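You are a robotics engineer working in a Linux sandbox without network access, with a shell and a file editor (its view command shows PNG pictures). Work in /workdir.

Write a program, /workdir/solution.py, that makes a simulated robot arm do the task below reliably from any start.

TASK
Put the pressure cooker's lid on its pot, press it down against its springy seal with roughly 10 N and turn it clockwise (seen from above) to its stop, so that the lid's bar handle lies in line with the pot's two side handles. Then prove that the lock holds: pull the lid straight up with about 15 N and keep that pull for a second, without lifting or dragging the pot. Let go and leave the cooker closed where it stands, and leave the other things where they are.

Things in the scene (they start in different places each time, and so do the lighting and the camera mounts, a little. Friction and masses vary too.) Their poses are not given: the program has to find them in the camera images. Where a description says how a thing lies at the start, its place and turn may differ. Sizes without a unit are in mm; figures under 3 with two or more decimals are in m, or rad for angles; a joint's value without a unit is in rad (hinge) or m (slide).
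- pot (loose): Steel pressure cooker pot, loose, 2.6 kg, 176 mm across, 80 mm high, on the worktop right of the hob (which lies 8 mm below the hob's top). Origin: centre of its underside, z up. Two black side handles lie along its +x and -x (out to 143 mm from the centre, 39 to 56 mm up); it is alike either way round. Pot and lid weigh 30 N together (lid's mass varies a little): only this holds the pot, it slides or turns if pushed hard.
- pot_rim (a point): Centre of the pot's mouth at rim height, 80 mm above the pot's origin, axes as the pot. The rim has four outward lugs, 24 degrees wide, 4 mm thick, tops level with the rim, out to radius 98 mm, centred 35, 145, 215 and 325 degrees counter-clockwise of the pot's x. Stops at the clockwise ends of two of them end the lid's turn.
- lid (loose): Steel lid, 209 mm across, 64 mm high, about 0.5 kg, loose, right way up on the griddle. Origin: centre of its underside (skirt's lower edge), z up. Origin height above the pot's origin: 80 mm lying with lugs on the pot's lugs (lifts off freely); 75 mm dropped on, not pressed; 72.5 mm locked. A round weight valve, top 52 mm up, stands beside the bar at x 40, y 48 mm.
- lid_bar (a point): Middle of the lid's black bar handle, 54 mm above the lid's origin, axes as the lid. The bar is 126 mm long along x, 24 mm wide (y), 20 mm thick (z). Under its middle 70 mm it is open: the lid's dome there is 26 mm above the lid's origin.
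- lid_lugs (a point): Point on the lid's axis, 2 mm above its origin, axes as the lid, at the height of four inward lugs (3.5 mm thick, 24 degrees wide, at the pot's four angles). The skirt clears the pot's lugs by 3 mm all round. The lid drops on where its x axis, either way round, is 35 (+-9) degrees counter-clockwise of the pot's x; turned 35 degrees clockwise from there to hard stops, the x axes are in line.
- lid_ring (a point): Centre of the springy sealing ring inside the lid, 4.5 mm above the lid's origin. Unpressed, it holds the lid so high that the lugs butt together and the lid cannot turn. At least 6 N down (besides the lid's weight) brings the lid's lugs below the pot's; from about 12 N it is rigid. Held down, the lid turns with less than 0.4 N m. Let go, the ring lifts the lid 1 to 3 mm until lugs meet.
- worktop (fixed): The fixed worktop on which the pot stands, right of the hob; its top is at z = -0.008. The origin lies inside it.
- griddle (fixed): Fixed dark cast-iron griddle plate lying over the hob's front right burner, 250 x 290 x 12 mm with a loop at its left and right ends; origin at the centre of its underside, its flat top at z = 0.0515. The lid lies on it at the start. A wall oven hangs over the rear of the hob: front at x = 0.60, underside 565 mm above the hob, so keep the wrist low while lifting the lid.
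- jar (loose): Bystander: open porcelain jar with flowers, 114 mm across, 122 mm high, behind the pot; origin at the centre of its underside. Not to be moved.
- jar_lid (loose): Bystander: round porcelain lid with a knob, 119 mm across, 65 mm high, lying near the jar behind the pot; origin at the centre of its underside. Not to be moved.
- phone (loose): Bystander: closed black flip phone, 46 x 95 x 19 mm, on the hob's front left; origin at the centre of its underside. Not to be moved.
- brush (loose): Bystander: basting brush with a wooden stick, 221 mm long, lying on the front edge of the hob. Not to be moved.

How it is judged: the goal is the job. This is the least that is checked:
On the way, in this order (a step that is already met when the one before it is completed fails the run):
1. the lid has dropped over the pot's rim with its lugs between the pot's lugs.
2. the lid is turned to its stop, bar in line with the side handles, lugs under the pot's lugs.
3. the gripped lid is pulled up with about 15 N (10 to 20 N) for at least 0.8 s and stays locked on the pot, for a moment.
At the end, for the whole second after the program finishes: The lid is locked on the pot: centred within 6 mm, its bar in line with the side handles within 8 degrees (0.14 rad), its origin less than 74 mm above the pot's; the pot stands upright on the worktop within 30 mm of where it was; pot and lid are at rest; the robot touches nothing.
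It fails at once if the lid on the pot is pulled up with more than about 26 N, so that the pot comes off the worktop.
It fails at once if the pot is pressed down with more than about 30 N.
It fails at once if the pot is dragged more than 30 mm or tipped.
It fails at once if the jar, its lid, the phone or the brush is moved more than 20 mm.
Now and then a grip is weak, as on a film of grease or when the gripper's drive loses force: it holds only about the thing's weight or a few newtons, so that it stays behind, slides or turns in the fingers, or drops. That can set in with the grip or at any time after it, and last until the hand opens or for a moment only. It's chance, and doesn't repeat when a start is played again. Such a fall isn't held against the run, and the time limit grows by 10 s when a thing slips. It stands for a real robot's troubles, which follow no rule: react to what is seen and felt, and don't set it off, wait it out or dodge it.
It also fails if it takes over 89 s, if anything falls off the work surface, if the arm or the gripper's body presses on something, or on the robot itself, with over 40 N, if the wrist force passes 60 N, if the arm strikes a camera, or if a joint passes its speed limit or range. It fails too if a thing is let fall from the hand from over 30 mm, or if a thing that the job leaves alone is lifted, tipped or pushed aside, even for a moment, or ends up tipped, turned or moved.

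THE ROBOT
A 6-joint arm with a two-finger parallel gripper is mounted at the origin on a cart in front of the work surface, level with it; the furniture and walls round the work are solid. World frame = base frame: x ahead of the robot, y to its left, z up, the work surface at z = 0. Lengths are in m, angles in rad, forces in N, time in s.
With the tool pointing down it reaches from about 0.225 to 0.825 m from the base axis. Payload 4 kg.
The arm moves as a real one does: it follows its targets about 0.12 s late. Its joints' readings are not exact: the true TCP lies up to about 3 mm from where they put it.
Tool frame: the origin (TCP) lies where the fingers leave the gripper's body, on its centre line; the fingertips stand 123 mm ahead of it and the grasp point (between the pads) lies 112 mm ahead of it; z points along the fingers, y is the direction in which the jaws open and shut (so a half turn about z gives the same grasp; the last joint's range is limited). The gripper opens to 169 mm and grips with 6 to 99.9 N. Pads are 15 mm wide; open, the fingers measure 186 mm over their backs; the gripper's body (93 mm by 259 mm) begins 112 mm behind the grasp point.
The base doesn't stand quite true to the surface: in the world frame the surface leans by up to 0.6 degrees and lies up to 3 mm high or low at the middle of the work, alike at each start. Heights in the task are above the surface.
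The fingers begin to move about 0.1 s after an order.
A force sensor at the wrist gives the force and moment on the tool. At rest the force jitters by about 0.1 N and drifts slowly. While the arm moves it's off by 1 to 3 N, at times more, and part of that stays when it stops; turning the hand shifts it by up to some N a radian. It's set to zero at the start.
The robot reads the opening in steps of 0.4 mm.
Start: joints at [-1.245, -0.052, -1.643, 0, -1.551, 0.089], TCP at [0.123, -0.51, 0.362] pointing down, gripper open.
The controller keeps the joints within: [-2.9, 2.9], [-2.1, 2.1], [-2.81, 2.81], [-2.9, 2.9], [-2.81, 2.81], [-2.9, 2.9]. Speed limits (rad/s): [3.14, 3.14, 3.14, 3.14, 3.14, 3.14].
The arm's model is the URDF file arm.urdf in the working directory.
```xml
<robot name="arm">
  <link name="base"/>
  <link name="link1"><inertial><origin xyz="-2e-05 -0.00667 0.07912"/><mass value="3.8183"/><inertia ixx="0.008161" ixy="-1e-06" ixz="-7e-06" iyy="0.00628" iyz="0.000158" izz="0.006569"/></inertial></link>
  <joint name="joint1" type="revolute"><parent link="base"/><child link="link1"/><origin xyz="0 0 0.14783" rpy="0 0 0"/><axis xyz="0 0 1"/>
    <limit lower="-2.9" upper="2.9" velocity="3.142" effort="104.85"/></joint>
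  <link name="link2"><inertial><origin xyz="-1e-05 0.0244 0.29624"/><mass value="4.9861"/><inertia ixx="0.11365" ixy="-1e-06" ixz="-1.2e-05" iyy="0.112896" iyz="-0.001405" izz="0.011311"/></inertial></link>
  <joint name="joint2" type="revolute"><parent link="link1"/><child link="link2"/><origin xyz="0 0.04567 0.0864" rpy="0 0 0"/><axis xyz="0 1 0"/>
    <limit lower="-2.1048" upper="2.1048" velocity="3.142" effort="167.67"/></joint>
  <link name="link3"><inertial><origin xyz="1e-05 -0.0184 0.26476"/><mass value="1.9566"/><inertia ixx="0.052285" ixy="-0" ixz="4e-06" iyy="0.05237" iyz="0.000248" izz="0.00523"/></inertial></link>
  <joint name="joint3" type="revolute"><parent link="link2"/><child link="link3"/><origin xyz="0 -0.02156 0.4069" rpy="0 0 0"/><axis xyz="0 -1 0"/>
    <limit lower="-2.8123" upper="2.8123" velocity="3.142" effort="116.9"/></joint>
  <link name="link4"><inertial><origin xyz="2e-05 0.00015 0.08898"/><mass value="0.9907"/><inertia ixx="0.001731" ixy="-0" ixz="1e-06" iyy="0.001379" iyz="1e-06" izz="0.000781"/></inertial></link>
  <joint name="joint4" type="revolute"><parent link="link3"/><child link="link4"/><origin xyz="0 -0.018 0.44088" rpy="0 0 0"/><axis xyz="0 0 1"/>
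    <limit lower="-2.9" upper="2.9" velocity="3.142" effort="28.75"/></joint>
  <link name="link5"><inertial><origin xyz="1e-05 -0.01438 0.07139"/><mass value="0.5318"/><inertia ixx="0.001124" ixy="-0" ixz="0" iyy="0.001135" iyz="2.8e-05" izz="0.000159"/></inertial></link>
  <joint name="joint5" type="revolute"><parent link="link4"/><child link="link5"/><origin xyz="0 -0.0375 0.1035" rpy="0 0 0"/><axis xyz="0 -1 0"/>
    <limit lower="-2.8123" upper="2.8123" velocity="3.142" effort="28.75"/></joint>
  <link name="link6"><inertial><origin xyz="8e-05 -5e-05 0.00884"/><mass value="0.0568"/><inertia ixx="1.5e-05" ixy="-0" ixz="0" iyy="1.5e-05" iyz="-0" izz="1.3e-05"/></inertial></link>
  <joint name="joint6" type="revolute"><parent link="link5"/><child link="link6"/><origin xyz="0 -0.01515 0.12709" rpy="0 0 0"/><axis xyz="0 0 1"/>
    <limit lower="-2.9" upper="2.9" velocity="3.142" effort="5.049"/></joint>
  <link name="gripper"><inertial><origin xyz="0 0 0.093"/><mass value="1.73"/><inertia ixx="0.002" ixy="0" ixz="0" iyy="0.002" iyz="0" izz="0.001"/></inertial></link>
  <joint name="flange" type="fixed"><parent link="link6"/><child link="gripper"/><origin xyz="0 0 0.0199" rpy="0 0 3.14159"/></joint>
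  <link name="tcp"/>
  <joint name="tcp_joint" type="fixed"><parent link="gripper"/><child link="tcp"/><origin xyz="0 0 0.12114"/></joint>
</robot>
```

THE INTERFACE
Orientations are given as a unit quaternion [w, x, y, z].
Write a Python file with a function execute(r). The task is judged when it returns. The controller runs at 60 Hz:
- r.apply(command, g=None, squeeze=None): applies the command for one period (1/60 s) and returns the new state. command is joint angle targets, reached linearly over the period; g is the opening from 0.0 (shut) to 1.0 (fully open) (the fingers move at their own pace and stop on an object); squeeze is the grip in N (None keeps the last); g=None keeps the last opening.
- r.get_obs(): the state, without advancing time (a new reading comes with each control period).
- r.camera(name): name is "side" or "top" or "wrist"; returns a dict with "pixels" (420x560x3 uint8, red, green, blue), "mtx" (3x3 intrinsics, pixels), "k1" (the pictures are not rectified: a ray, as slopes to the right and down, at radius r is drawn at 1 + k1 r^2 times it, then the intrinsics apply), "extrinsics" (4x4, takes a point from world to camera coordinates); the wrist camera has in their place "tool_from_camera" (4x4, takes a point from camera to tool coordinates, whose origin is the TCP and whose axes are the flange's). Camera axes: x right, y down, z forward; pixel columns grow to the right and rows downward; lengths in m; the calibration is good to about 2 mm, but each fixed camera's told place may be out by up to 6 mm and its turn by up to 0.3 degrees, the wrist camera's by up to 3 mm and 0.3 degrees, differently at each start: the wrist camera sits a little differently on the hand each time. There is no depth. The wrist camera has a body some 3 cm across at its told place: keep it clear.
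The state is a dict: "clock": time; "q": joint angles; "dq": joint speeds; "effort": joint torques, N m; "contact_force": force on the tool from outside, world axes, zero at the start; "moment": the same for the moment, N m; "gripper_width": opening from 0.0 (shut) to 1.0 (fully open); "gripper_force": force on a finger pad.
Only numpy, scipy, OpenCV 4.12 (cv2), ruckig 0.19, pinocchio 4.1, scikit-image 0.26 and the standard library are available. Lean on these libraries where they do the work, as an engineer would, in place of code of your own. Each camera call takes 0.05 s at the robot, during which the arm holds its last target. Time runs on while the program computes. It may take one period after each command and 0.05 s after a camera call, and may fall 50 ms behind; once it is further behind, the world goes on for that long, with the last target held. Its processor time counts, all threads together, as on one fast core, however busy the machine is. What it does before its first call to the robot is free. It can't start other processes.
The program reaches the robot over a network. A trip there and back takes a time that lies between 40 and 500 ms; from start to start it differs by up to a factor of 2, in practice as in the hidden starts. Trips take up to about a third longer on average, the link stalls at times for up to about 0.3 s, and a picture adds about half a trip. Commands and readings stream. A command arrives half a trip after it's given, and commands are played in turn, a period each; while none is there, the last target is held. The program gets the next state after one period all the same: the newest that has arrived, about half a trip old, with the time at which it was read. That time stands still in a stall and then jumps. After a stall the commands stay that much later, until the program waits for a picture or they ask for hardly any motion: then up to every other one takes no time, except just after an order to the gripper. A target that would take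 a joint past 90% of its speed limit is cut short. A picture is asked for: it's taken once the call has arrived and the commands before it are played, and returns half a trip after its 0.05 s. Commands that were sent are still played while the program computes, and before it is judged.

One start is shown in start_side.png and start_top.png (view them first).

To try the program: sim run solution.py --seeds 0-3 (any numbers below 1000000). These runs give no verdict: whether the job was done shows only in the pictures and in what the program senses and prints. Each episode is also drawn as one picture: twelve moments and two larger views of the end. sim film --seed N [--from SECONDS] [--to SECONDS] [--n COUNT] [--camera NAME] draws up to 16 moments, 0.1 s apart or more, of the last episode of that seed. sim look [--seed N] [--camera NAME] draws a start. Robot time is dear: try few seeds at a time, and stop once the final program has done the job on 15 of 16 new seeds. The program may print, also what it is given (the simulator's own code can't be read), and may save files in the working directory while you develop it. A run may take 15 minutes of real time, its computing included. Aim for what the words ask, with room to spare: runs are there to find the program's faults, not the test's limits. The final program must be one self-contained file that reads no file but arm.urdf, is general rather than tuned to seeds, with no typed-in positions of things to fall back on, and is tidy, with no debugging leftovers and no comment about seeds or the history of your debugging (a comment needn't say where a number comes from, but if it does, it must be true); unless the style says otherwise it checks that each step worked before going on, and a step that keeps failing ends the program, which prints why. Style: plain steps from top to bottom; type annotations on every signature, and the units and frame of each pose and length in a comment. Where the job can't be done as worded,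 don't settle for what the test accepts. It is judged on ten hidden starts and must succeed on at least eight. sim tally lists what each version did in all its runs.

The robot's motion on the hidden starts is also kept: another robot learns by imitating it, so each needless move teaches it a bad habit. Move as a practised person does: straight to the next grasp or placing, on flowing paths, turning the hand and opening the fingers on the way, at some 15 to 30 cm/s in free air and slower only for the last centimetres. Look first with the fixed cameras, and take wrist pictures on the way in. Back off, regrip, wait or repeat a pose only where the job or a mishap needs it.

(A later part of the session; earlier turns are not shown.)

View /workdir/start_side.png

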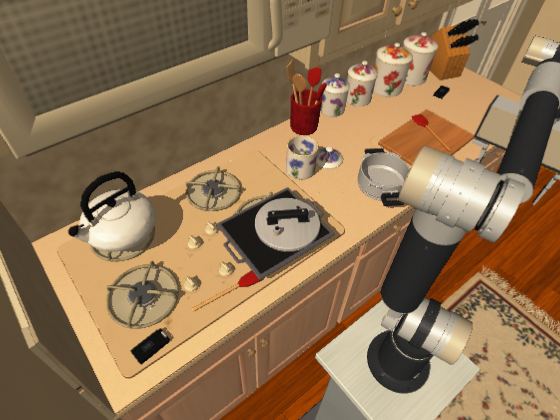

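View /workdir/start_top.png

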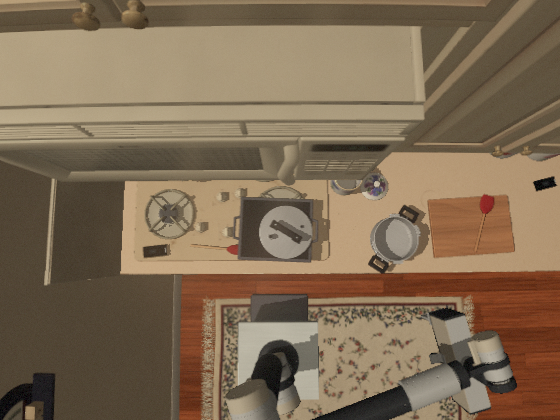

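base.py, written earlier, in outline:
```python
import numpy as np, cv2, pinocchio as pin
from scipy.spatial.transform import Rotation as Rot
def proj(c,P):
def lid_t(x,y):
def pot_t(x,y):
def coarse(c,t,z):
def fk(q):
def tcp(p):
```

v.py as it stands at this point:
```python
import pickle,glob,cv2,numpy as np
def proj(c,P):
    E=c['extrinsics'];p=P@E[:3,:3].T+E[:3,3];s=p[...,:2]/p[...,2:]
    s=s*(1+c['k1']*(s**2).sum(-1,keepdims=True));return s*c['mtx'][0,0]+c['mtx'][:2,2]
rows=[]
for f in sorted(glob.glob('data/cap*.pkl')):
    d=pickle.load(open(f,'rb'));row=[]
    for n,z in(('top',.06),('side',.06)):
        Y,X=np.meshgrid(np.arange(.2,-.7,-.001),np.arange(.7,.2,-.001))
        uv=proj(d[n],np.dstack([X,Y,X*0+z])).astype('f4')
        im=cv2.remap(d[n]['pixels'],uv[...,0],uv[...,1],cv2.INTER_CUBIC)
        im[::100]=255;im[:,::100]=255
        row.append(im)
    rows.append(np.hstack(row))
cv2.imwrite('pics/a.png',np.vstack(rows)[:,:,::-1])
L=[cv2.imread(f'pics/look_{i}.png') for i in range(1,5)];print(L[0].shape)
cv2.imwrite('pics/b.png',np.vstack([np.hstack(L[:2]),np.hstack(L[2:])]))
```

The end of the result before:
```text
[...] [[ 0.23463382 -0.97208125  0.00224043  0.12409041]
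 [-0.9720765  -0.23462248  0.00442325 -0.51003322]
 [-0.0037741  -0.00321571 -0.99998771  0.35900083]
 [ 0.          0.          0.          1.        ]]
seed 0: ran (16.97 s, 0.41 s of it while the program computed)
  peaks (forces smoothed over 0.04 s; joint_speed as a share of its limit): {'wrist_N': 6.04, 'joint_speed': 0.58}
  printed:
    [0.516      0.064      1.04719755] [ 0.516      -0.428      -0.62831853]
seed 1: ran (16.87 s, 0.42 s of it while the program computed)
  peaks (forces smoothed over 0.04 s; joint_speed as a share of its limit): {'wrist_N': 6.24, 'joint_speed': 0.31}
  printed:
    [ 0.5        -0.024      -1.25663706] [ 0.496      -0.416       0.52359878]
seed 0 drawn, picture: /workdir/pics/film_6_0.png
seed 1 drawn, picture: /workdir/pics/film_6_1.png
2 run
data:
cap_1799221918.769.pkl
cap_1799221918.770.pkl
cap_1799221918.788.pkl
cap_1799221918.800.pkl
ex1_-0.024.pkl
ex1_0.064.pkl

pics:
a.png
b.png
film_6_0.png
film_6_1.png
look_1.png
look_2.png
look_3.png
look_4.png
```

```bash
cd /workdir; cat > v.py <<'E'
import pickle,glob,cv2,numpy as np
for k,f in enumerate(sorted(glob.glob('data/ex1*.pkl'))):
    d=pickle.load(open(f,'rb'))
    I=[cv2.resize(p[1]['pixels'][:330],None,fx=1.7,fy=1.7,interpolation=cv2.INTER_CUBIC) for p in d['pics'][1:]];I.append(I[0]*0)
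    cv2.imwrite(f'pics/w{k}.png',np.vstack([np.hstack(I[i:i+2]) for i in (0,2,4)])[:,:,::-1])
E
python3 v.py; python3 -c "import matplotlib"
```

View /workdir/pics/w0.png

View /workdir/pics/w1.png

View /workdir/pics/film_6_0.png

```text
Traceback (most recent call last):
  File "<string>", line 1, in <module>
    import matplotlib
ModuleNotFoundError: No module named 'matplotlib'
```

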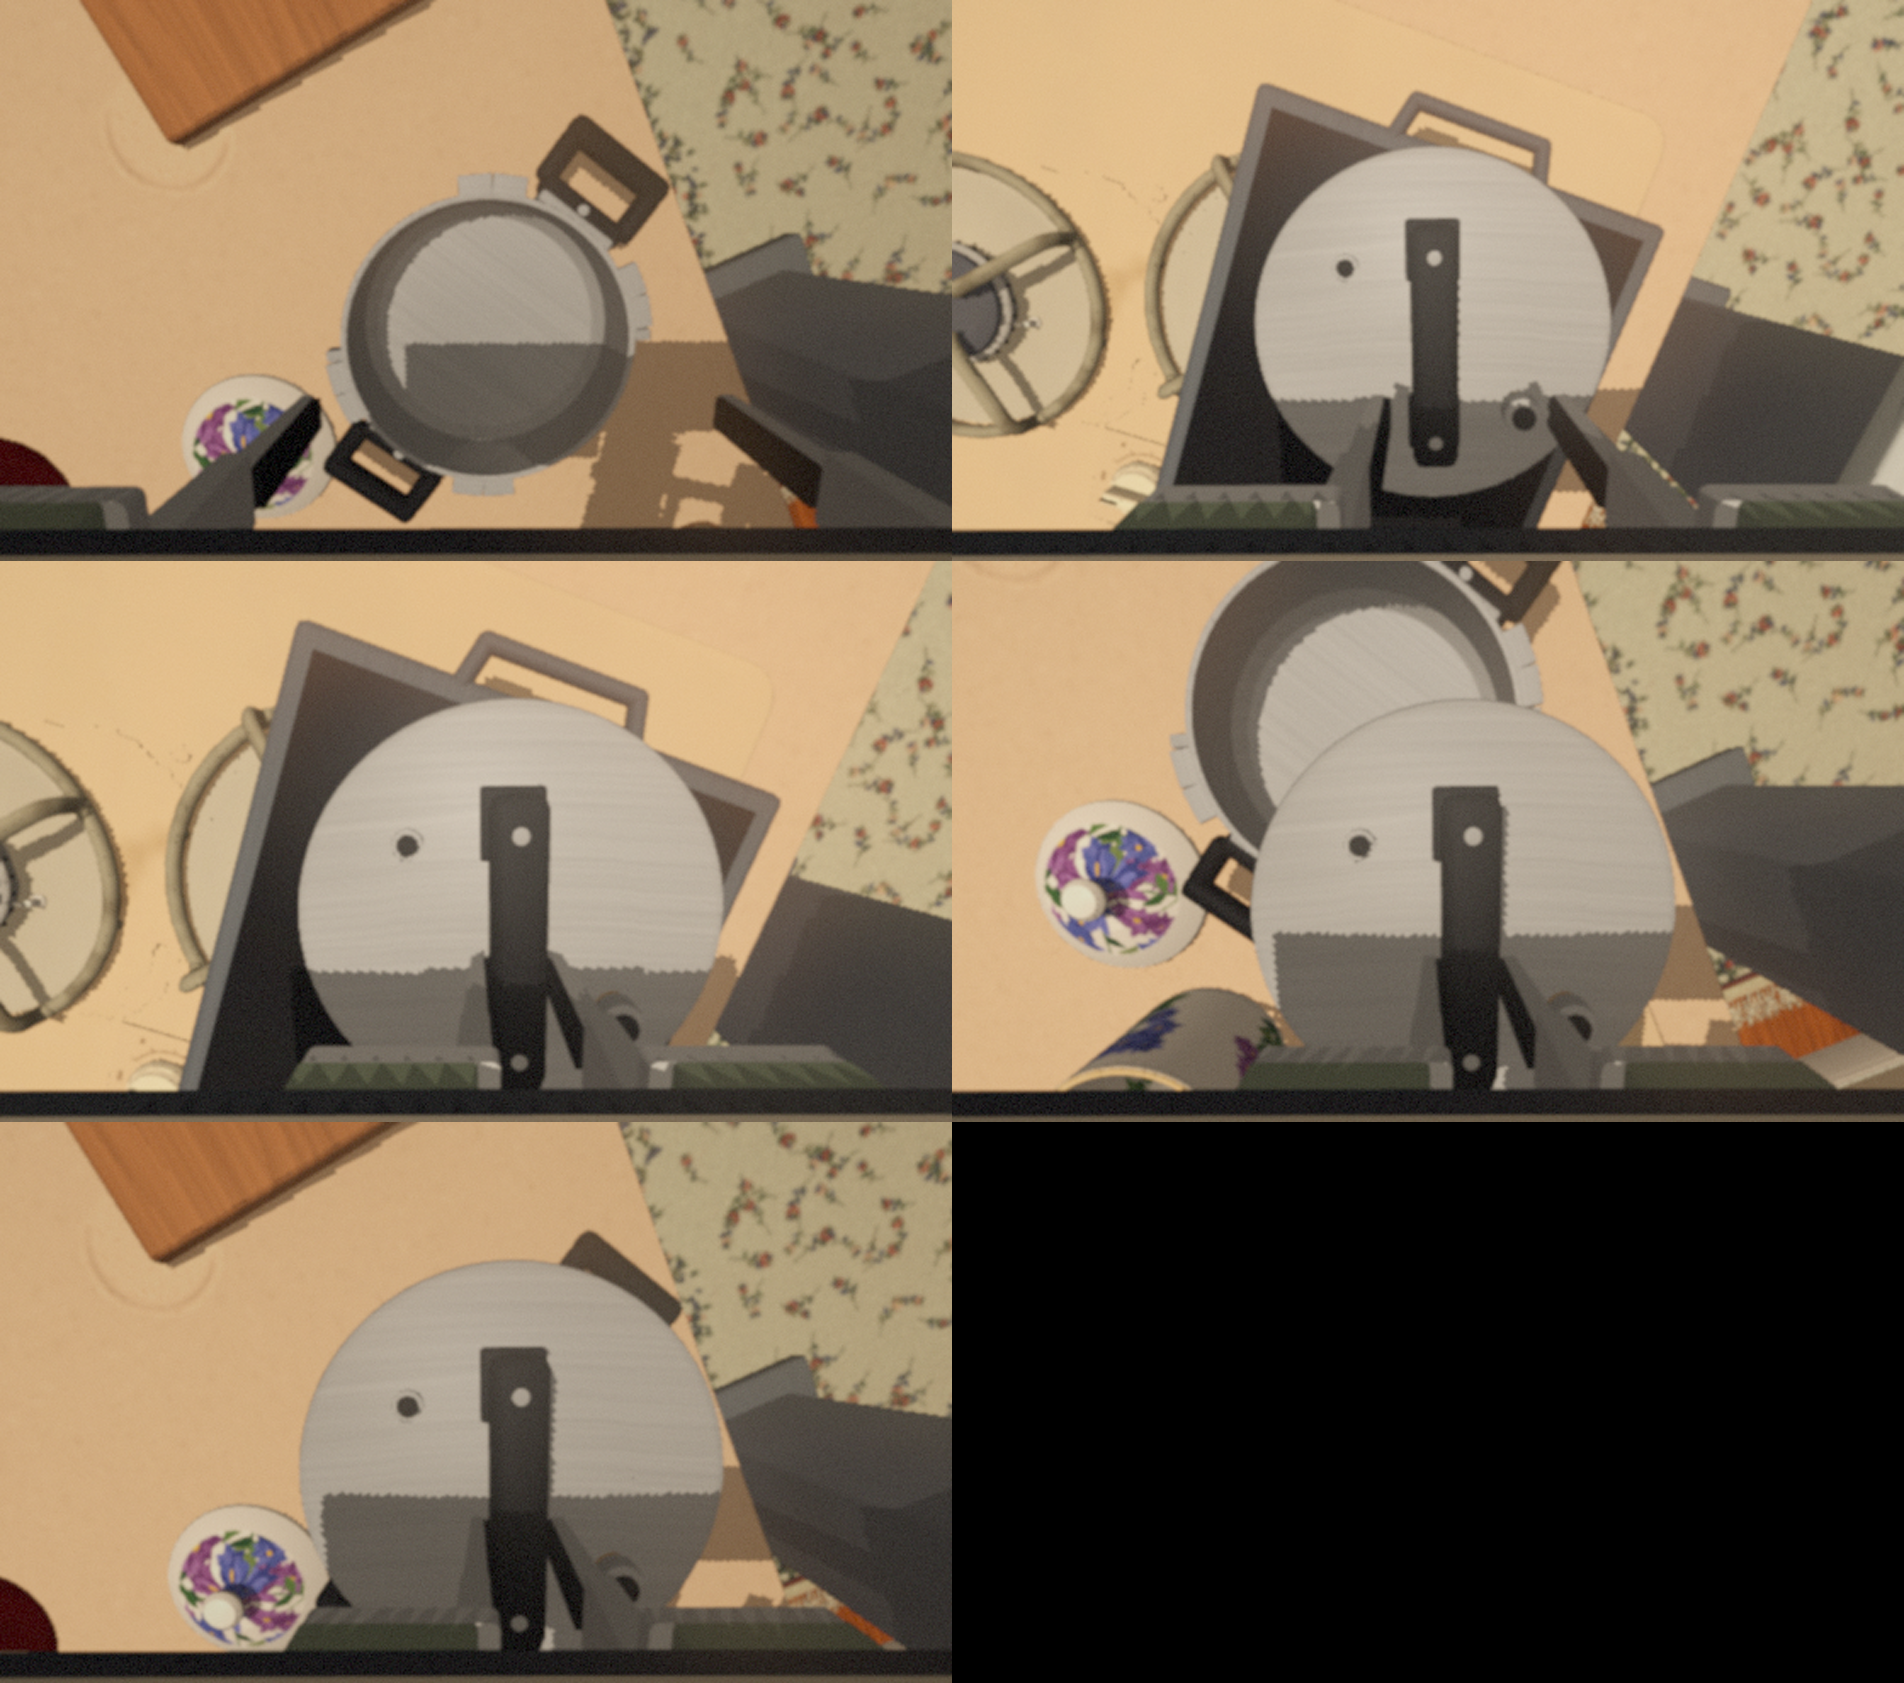

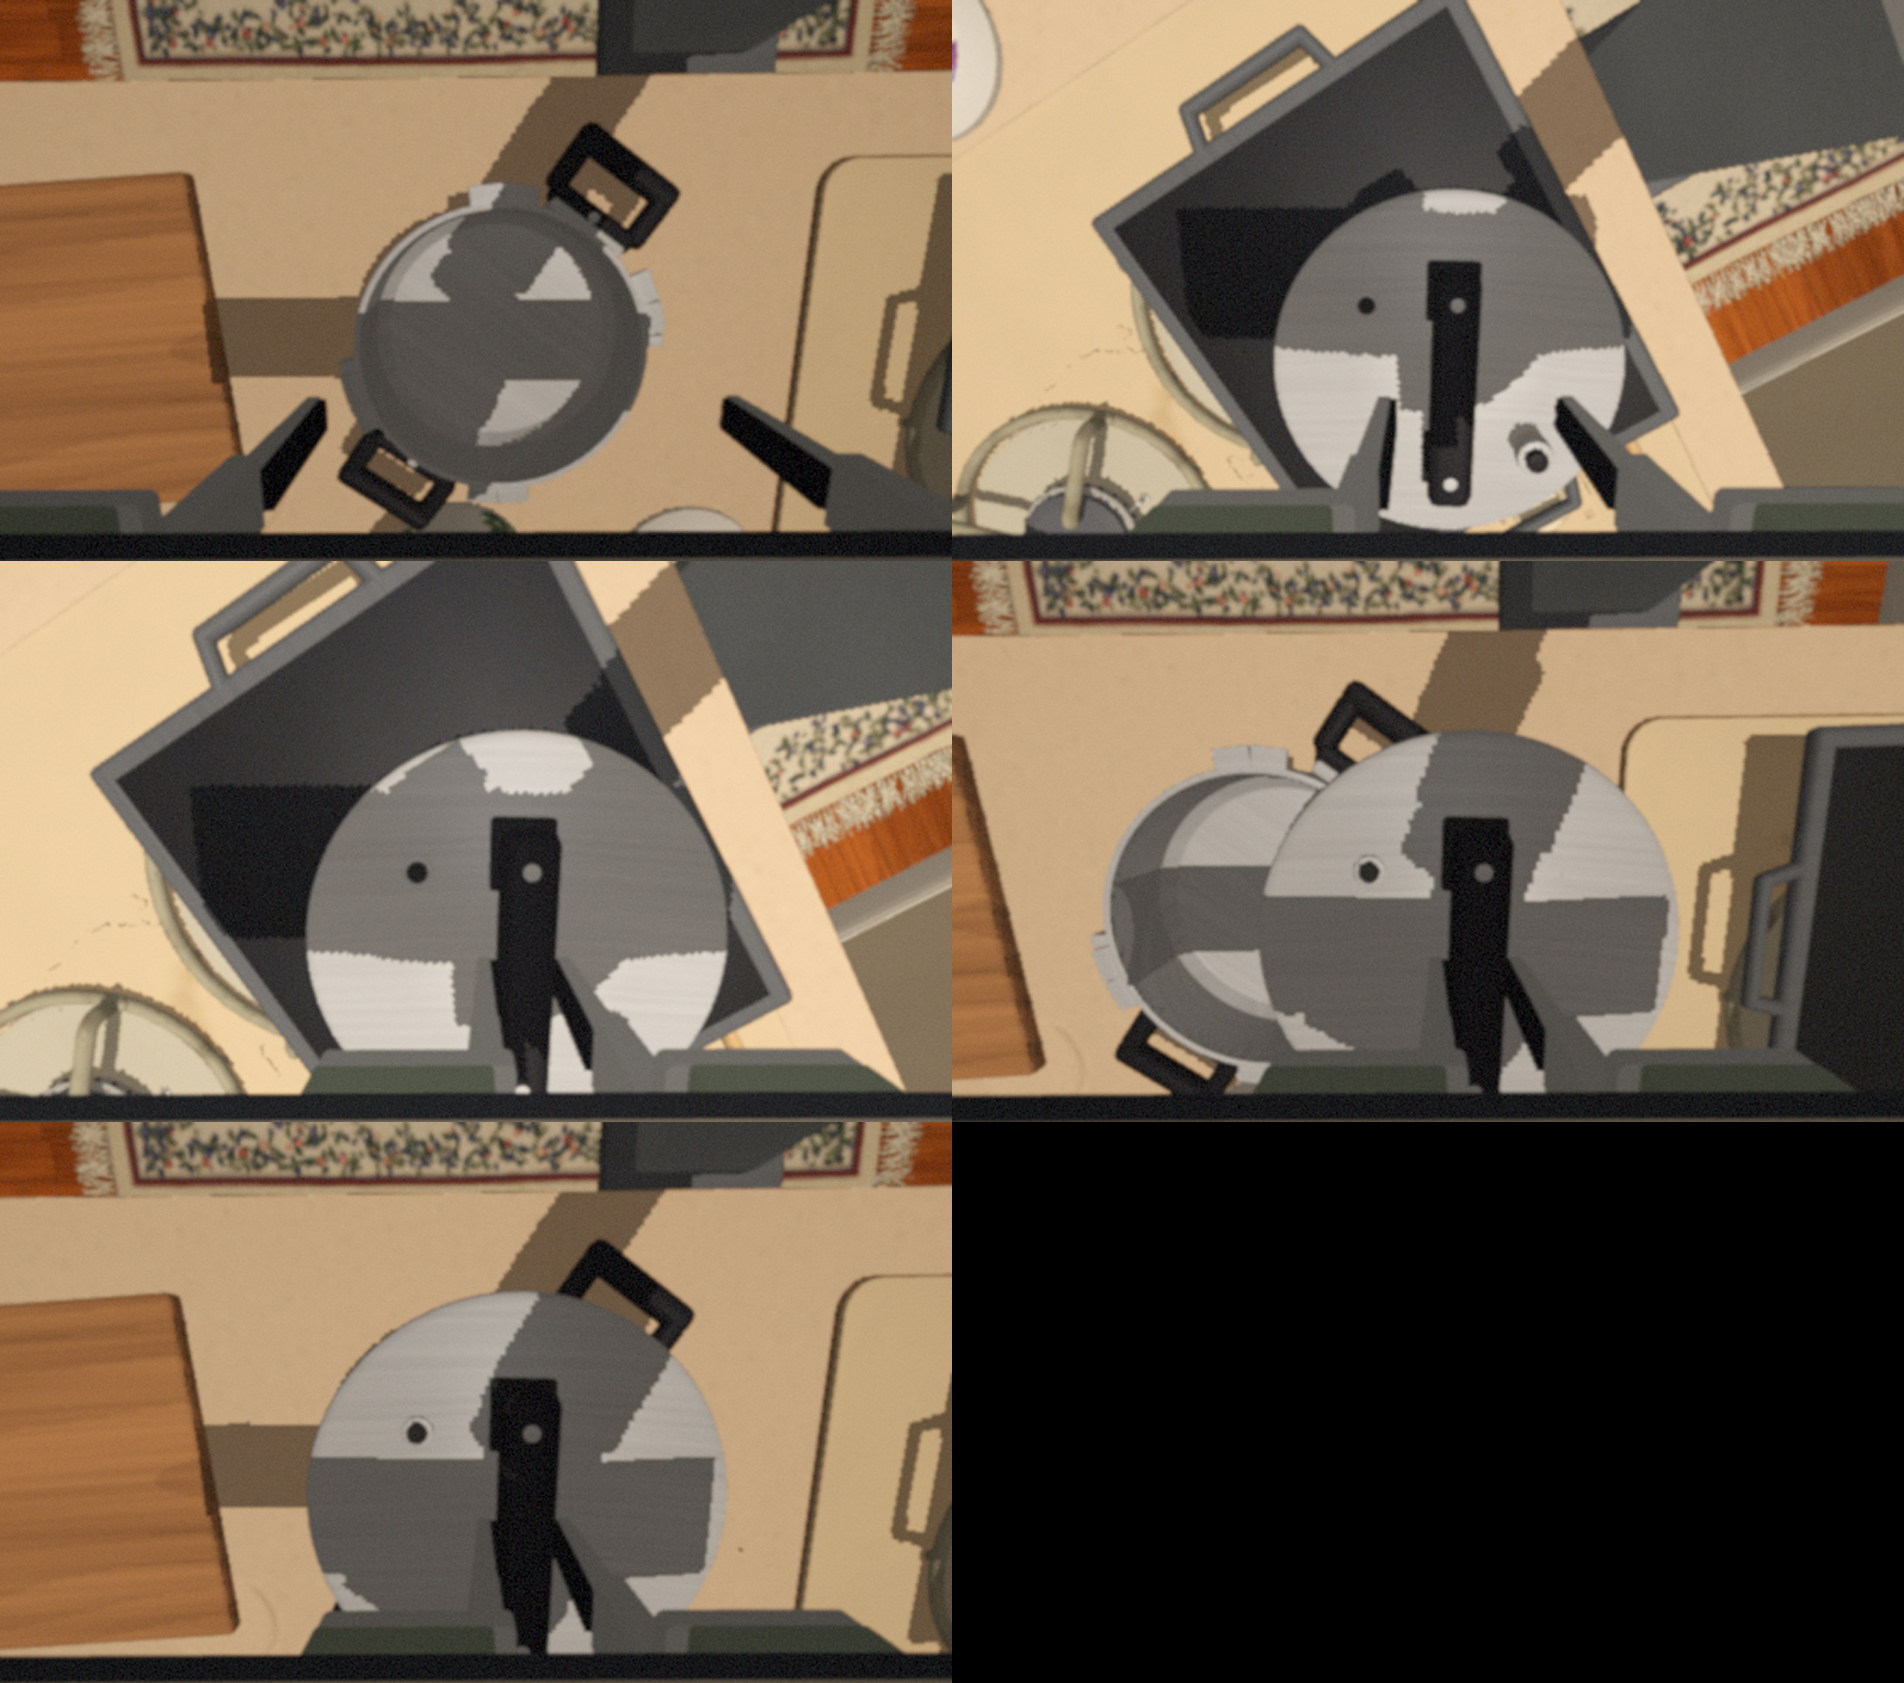

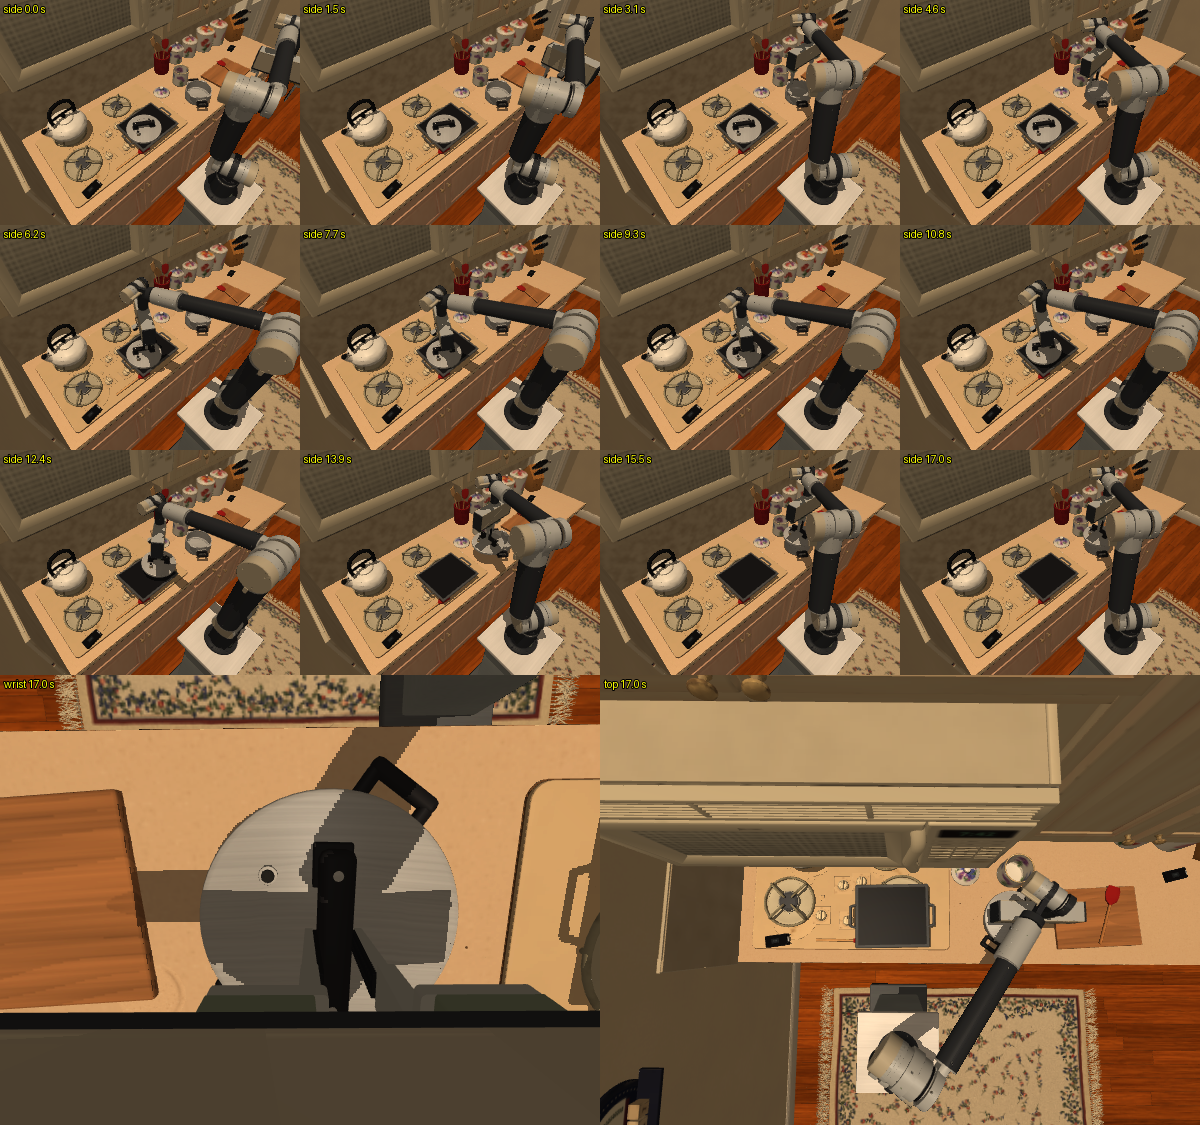

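```bash
cd /workdir; cat > plot.py <<'E'
import numpy as np,cv2
def plot(t,series,fn,W=1700,H=170):
    rows=[]
    for name,Y in series:
        Y=np.array(Y,float).reshape(len(t),-1);im=np.full((H,W,3),255,'u1');lo,hi=Y.min(),Y.max();hi+=1e-9
        X=70+(t-t[0])/(t[-1]-t[0])*(W-80);f=lambda y:H-12-(y-lo)/(hi-lo)*(H-24)
        for s in np.arange(np.ceil(t[0]),t[-1]):
            x=int(70+(s-t[0])/(t[-1]-t[0])*(W-80));cv2.line(im,(x,0),(x,H),(225,)*3);cv2.putText(im,'%d'%s,(x,H-2),0,.35,(0,0,0))
        for v in np.linspace(lo,hi,5):cv2.line(im,(70,int(f(v))),(W,int(f(v))),(235,)*3);cv2.putText(im,'%.2f'%v,(2,int(f(v))+4),0,.42,(0,0,0))
        for k in range(Y.shape[1]):cv2.polylines(im,[np.c_[X,f(Y[:,k])].astype('i4')],False,[(0,0,220),(0,160,0),(220,0,0),(0,0,0),(200,0,200),(0,180,180)][k],1,cv2.LINE_AA)
        cv2.putText(im,name,(80,14),0,.5,(0,0,0));im[-1]=0;rows.append(im)
    cv2.imwrite(fn,np.vstack(rows))
E
cat > v.py <<'E'
import pickle,glob
from base import *;from plot import plot
rows=[]
for k,f in enumerate(sorted(glob.glob('data/ex1*.pkl'))):
    d=pickle.load(open(f,'rb'));row=[]
    for i,o,z in((1,d['pot'],.072),(1,d['pot'],.048),(2,d['lid'],.1155)):
        _,c,ob=d['pics'][i];c['extrinsics']=np.linalg.inv(fk(ob['q'])@c['tool_from_camera'])
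        u,v=np.meshgrid(np.arange(-.16,.16,.0005),np.arange(.12,-.12,-.0005));a=o[2]
        uv=proj(c,np.dstack([o[0]+u*np.cos(a)-v*np.sin(a),o[1]+u*np.sin(a)+v*np.cos(a),u*0+z])).astype('f4')
        im=cv2.remap(c['pixels'],uv[...,0],uv[...,1],cv2.INTER_CUBIC);im[::40,::4]=(0,255,255);im[::4,::40]=(0,255,255);row.append(im)
    rows.append(np.hstack(row))
    L=d['log'];t=np.array([l[2]['clock'] for l in L]);G=lambda n:[l[2][n] for l in L]
    P=np.array([l[0] for l in L]);M=np.array([fk(q)[:3,3]-[0,0,.112] for q in G('q')])
    if k==0:plot(t,[('p',P[:,:3]),('err mm',(M-P[:,:3]).clip(-.003,.003)*1e3),('F',G('contact_force')),('M',G('moment')),('w',np.array(G('gripper_width'))*169),('gf',G('gripper_force')),('dt',np.r_[0,np.diff(t)].clip(0,.1))],'pics/b.png')
    print(G('gripper_width')[-1]*169)
cv2.imwrite('pics/a.png',np.vstack(rows)[:,:,::-1])
E
python3 v.py
```

View /workdir/pics/a.png

View /workdir/pics/b.png

```text
23.54885261414715
23.54885261414715
```

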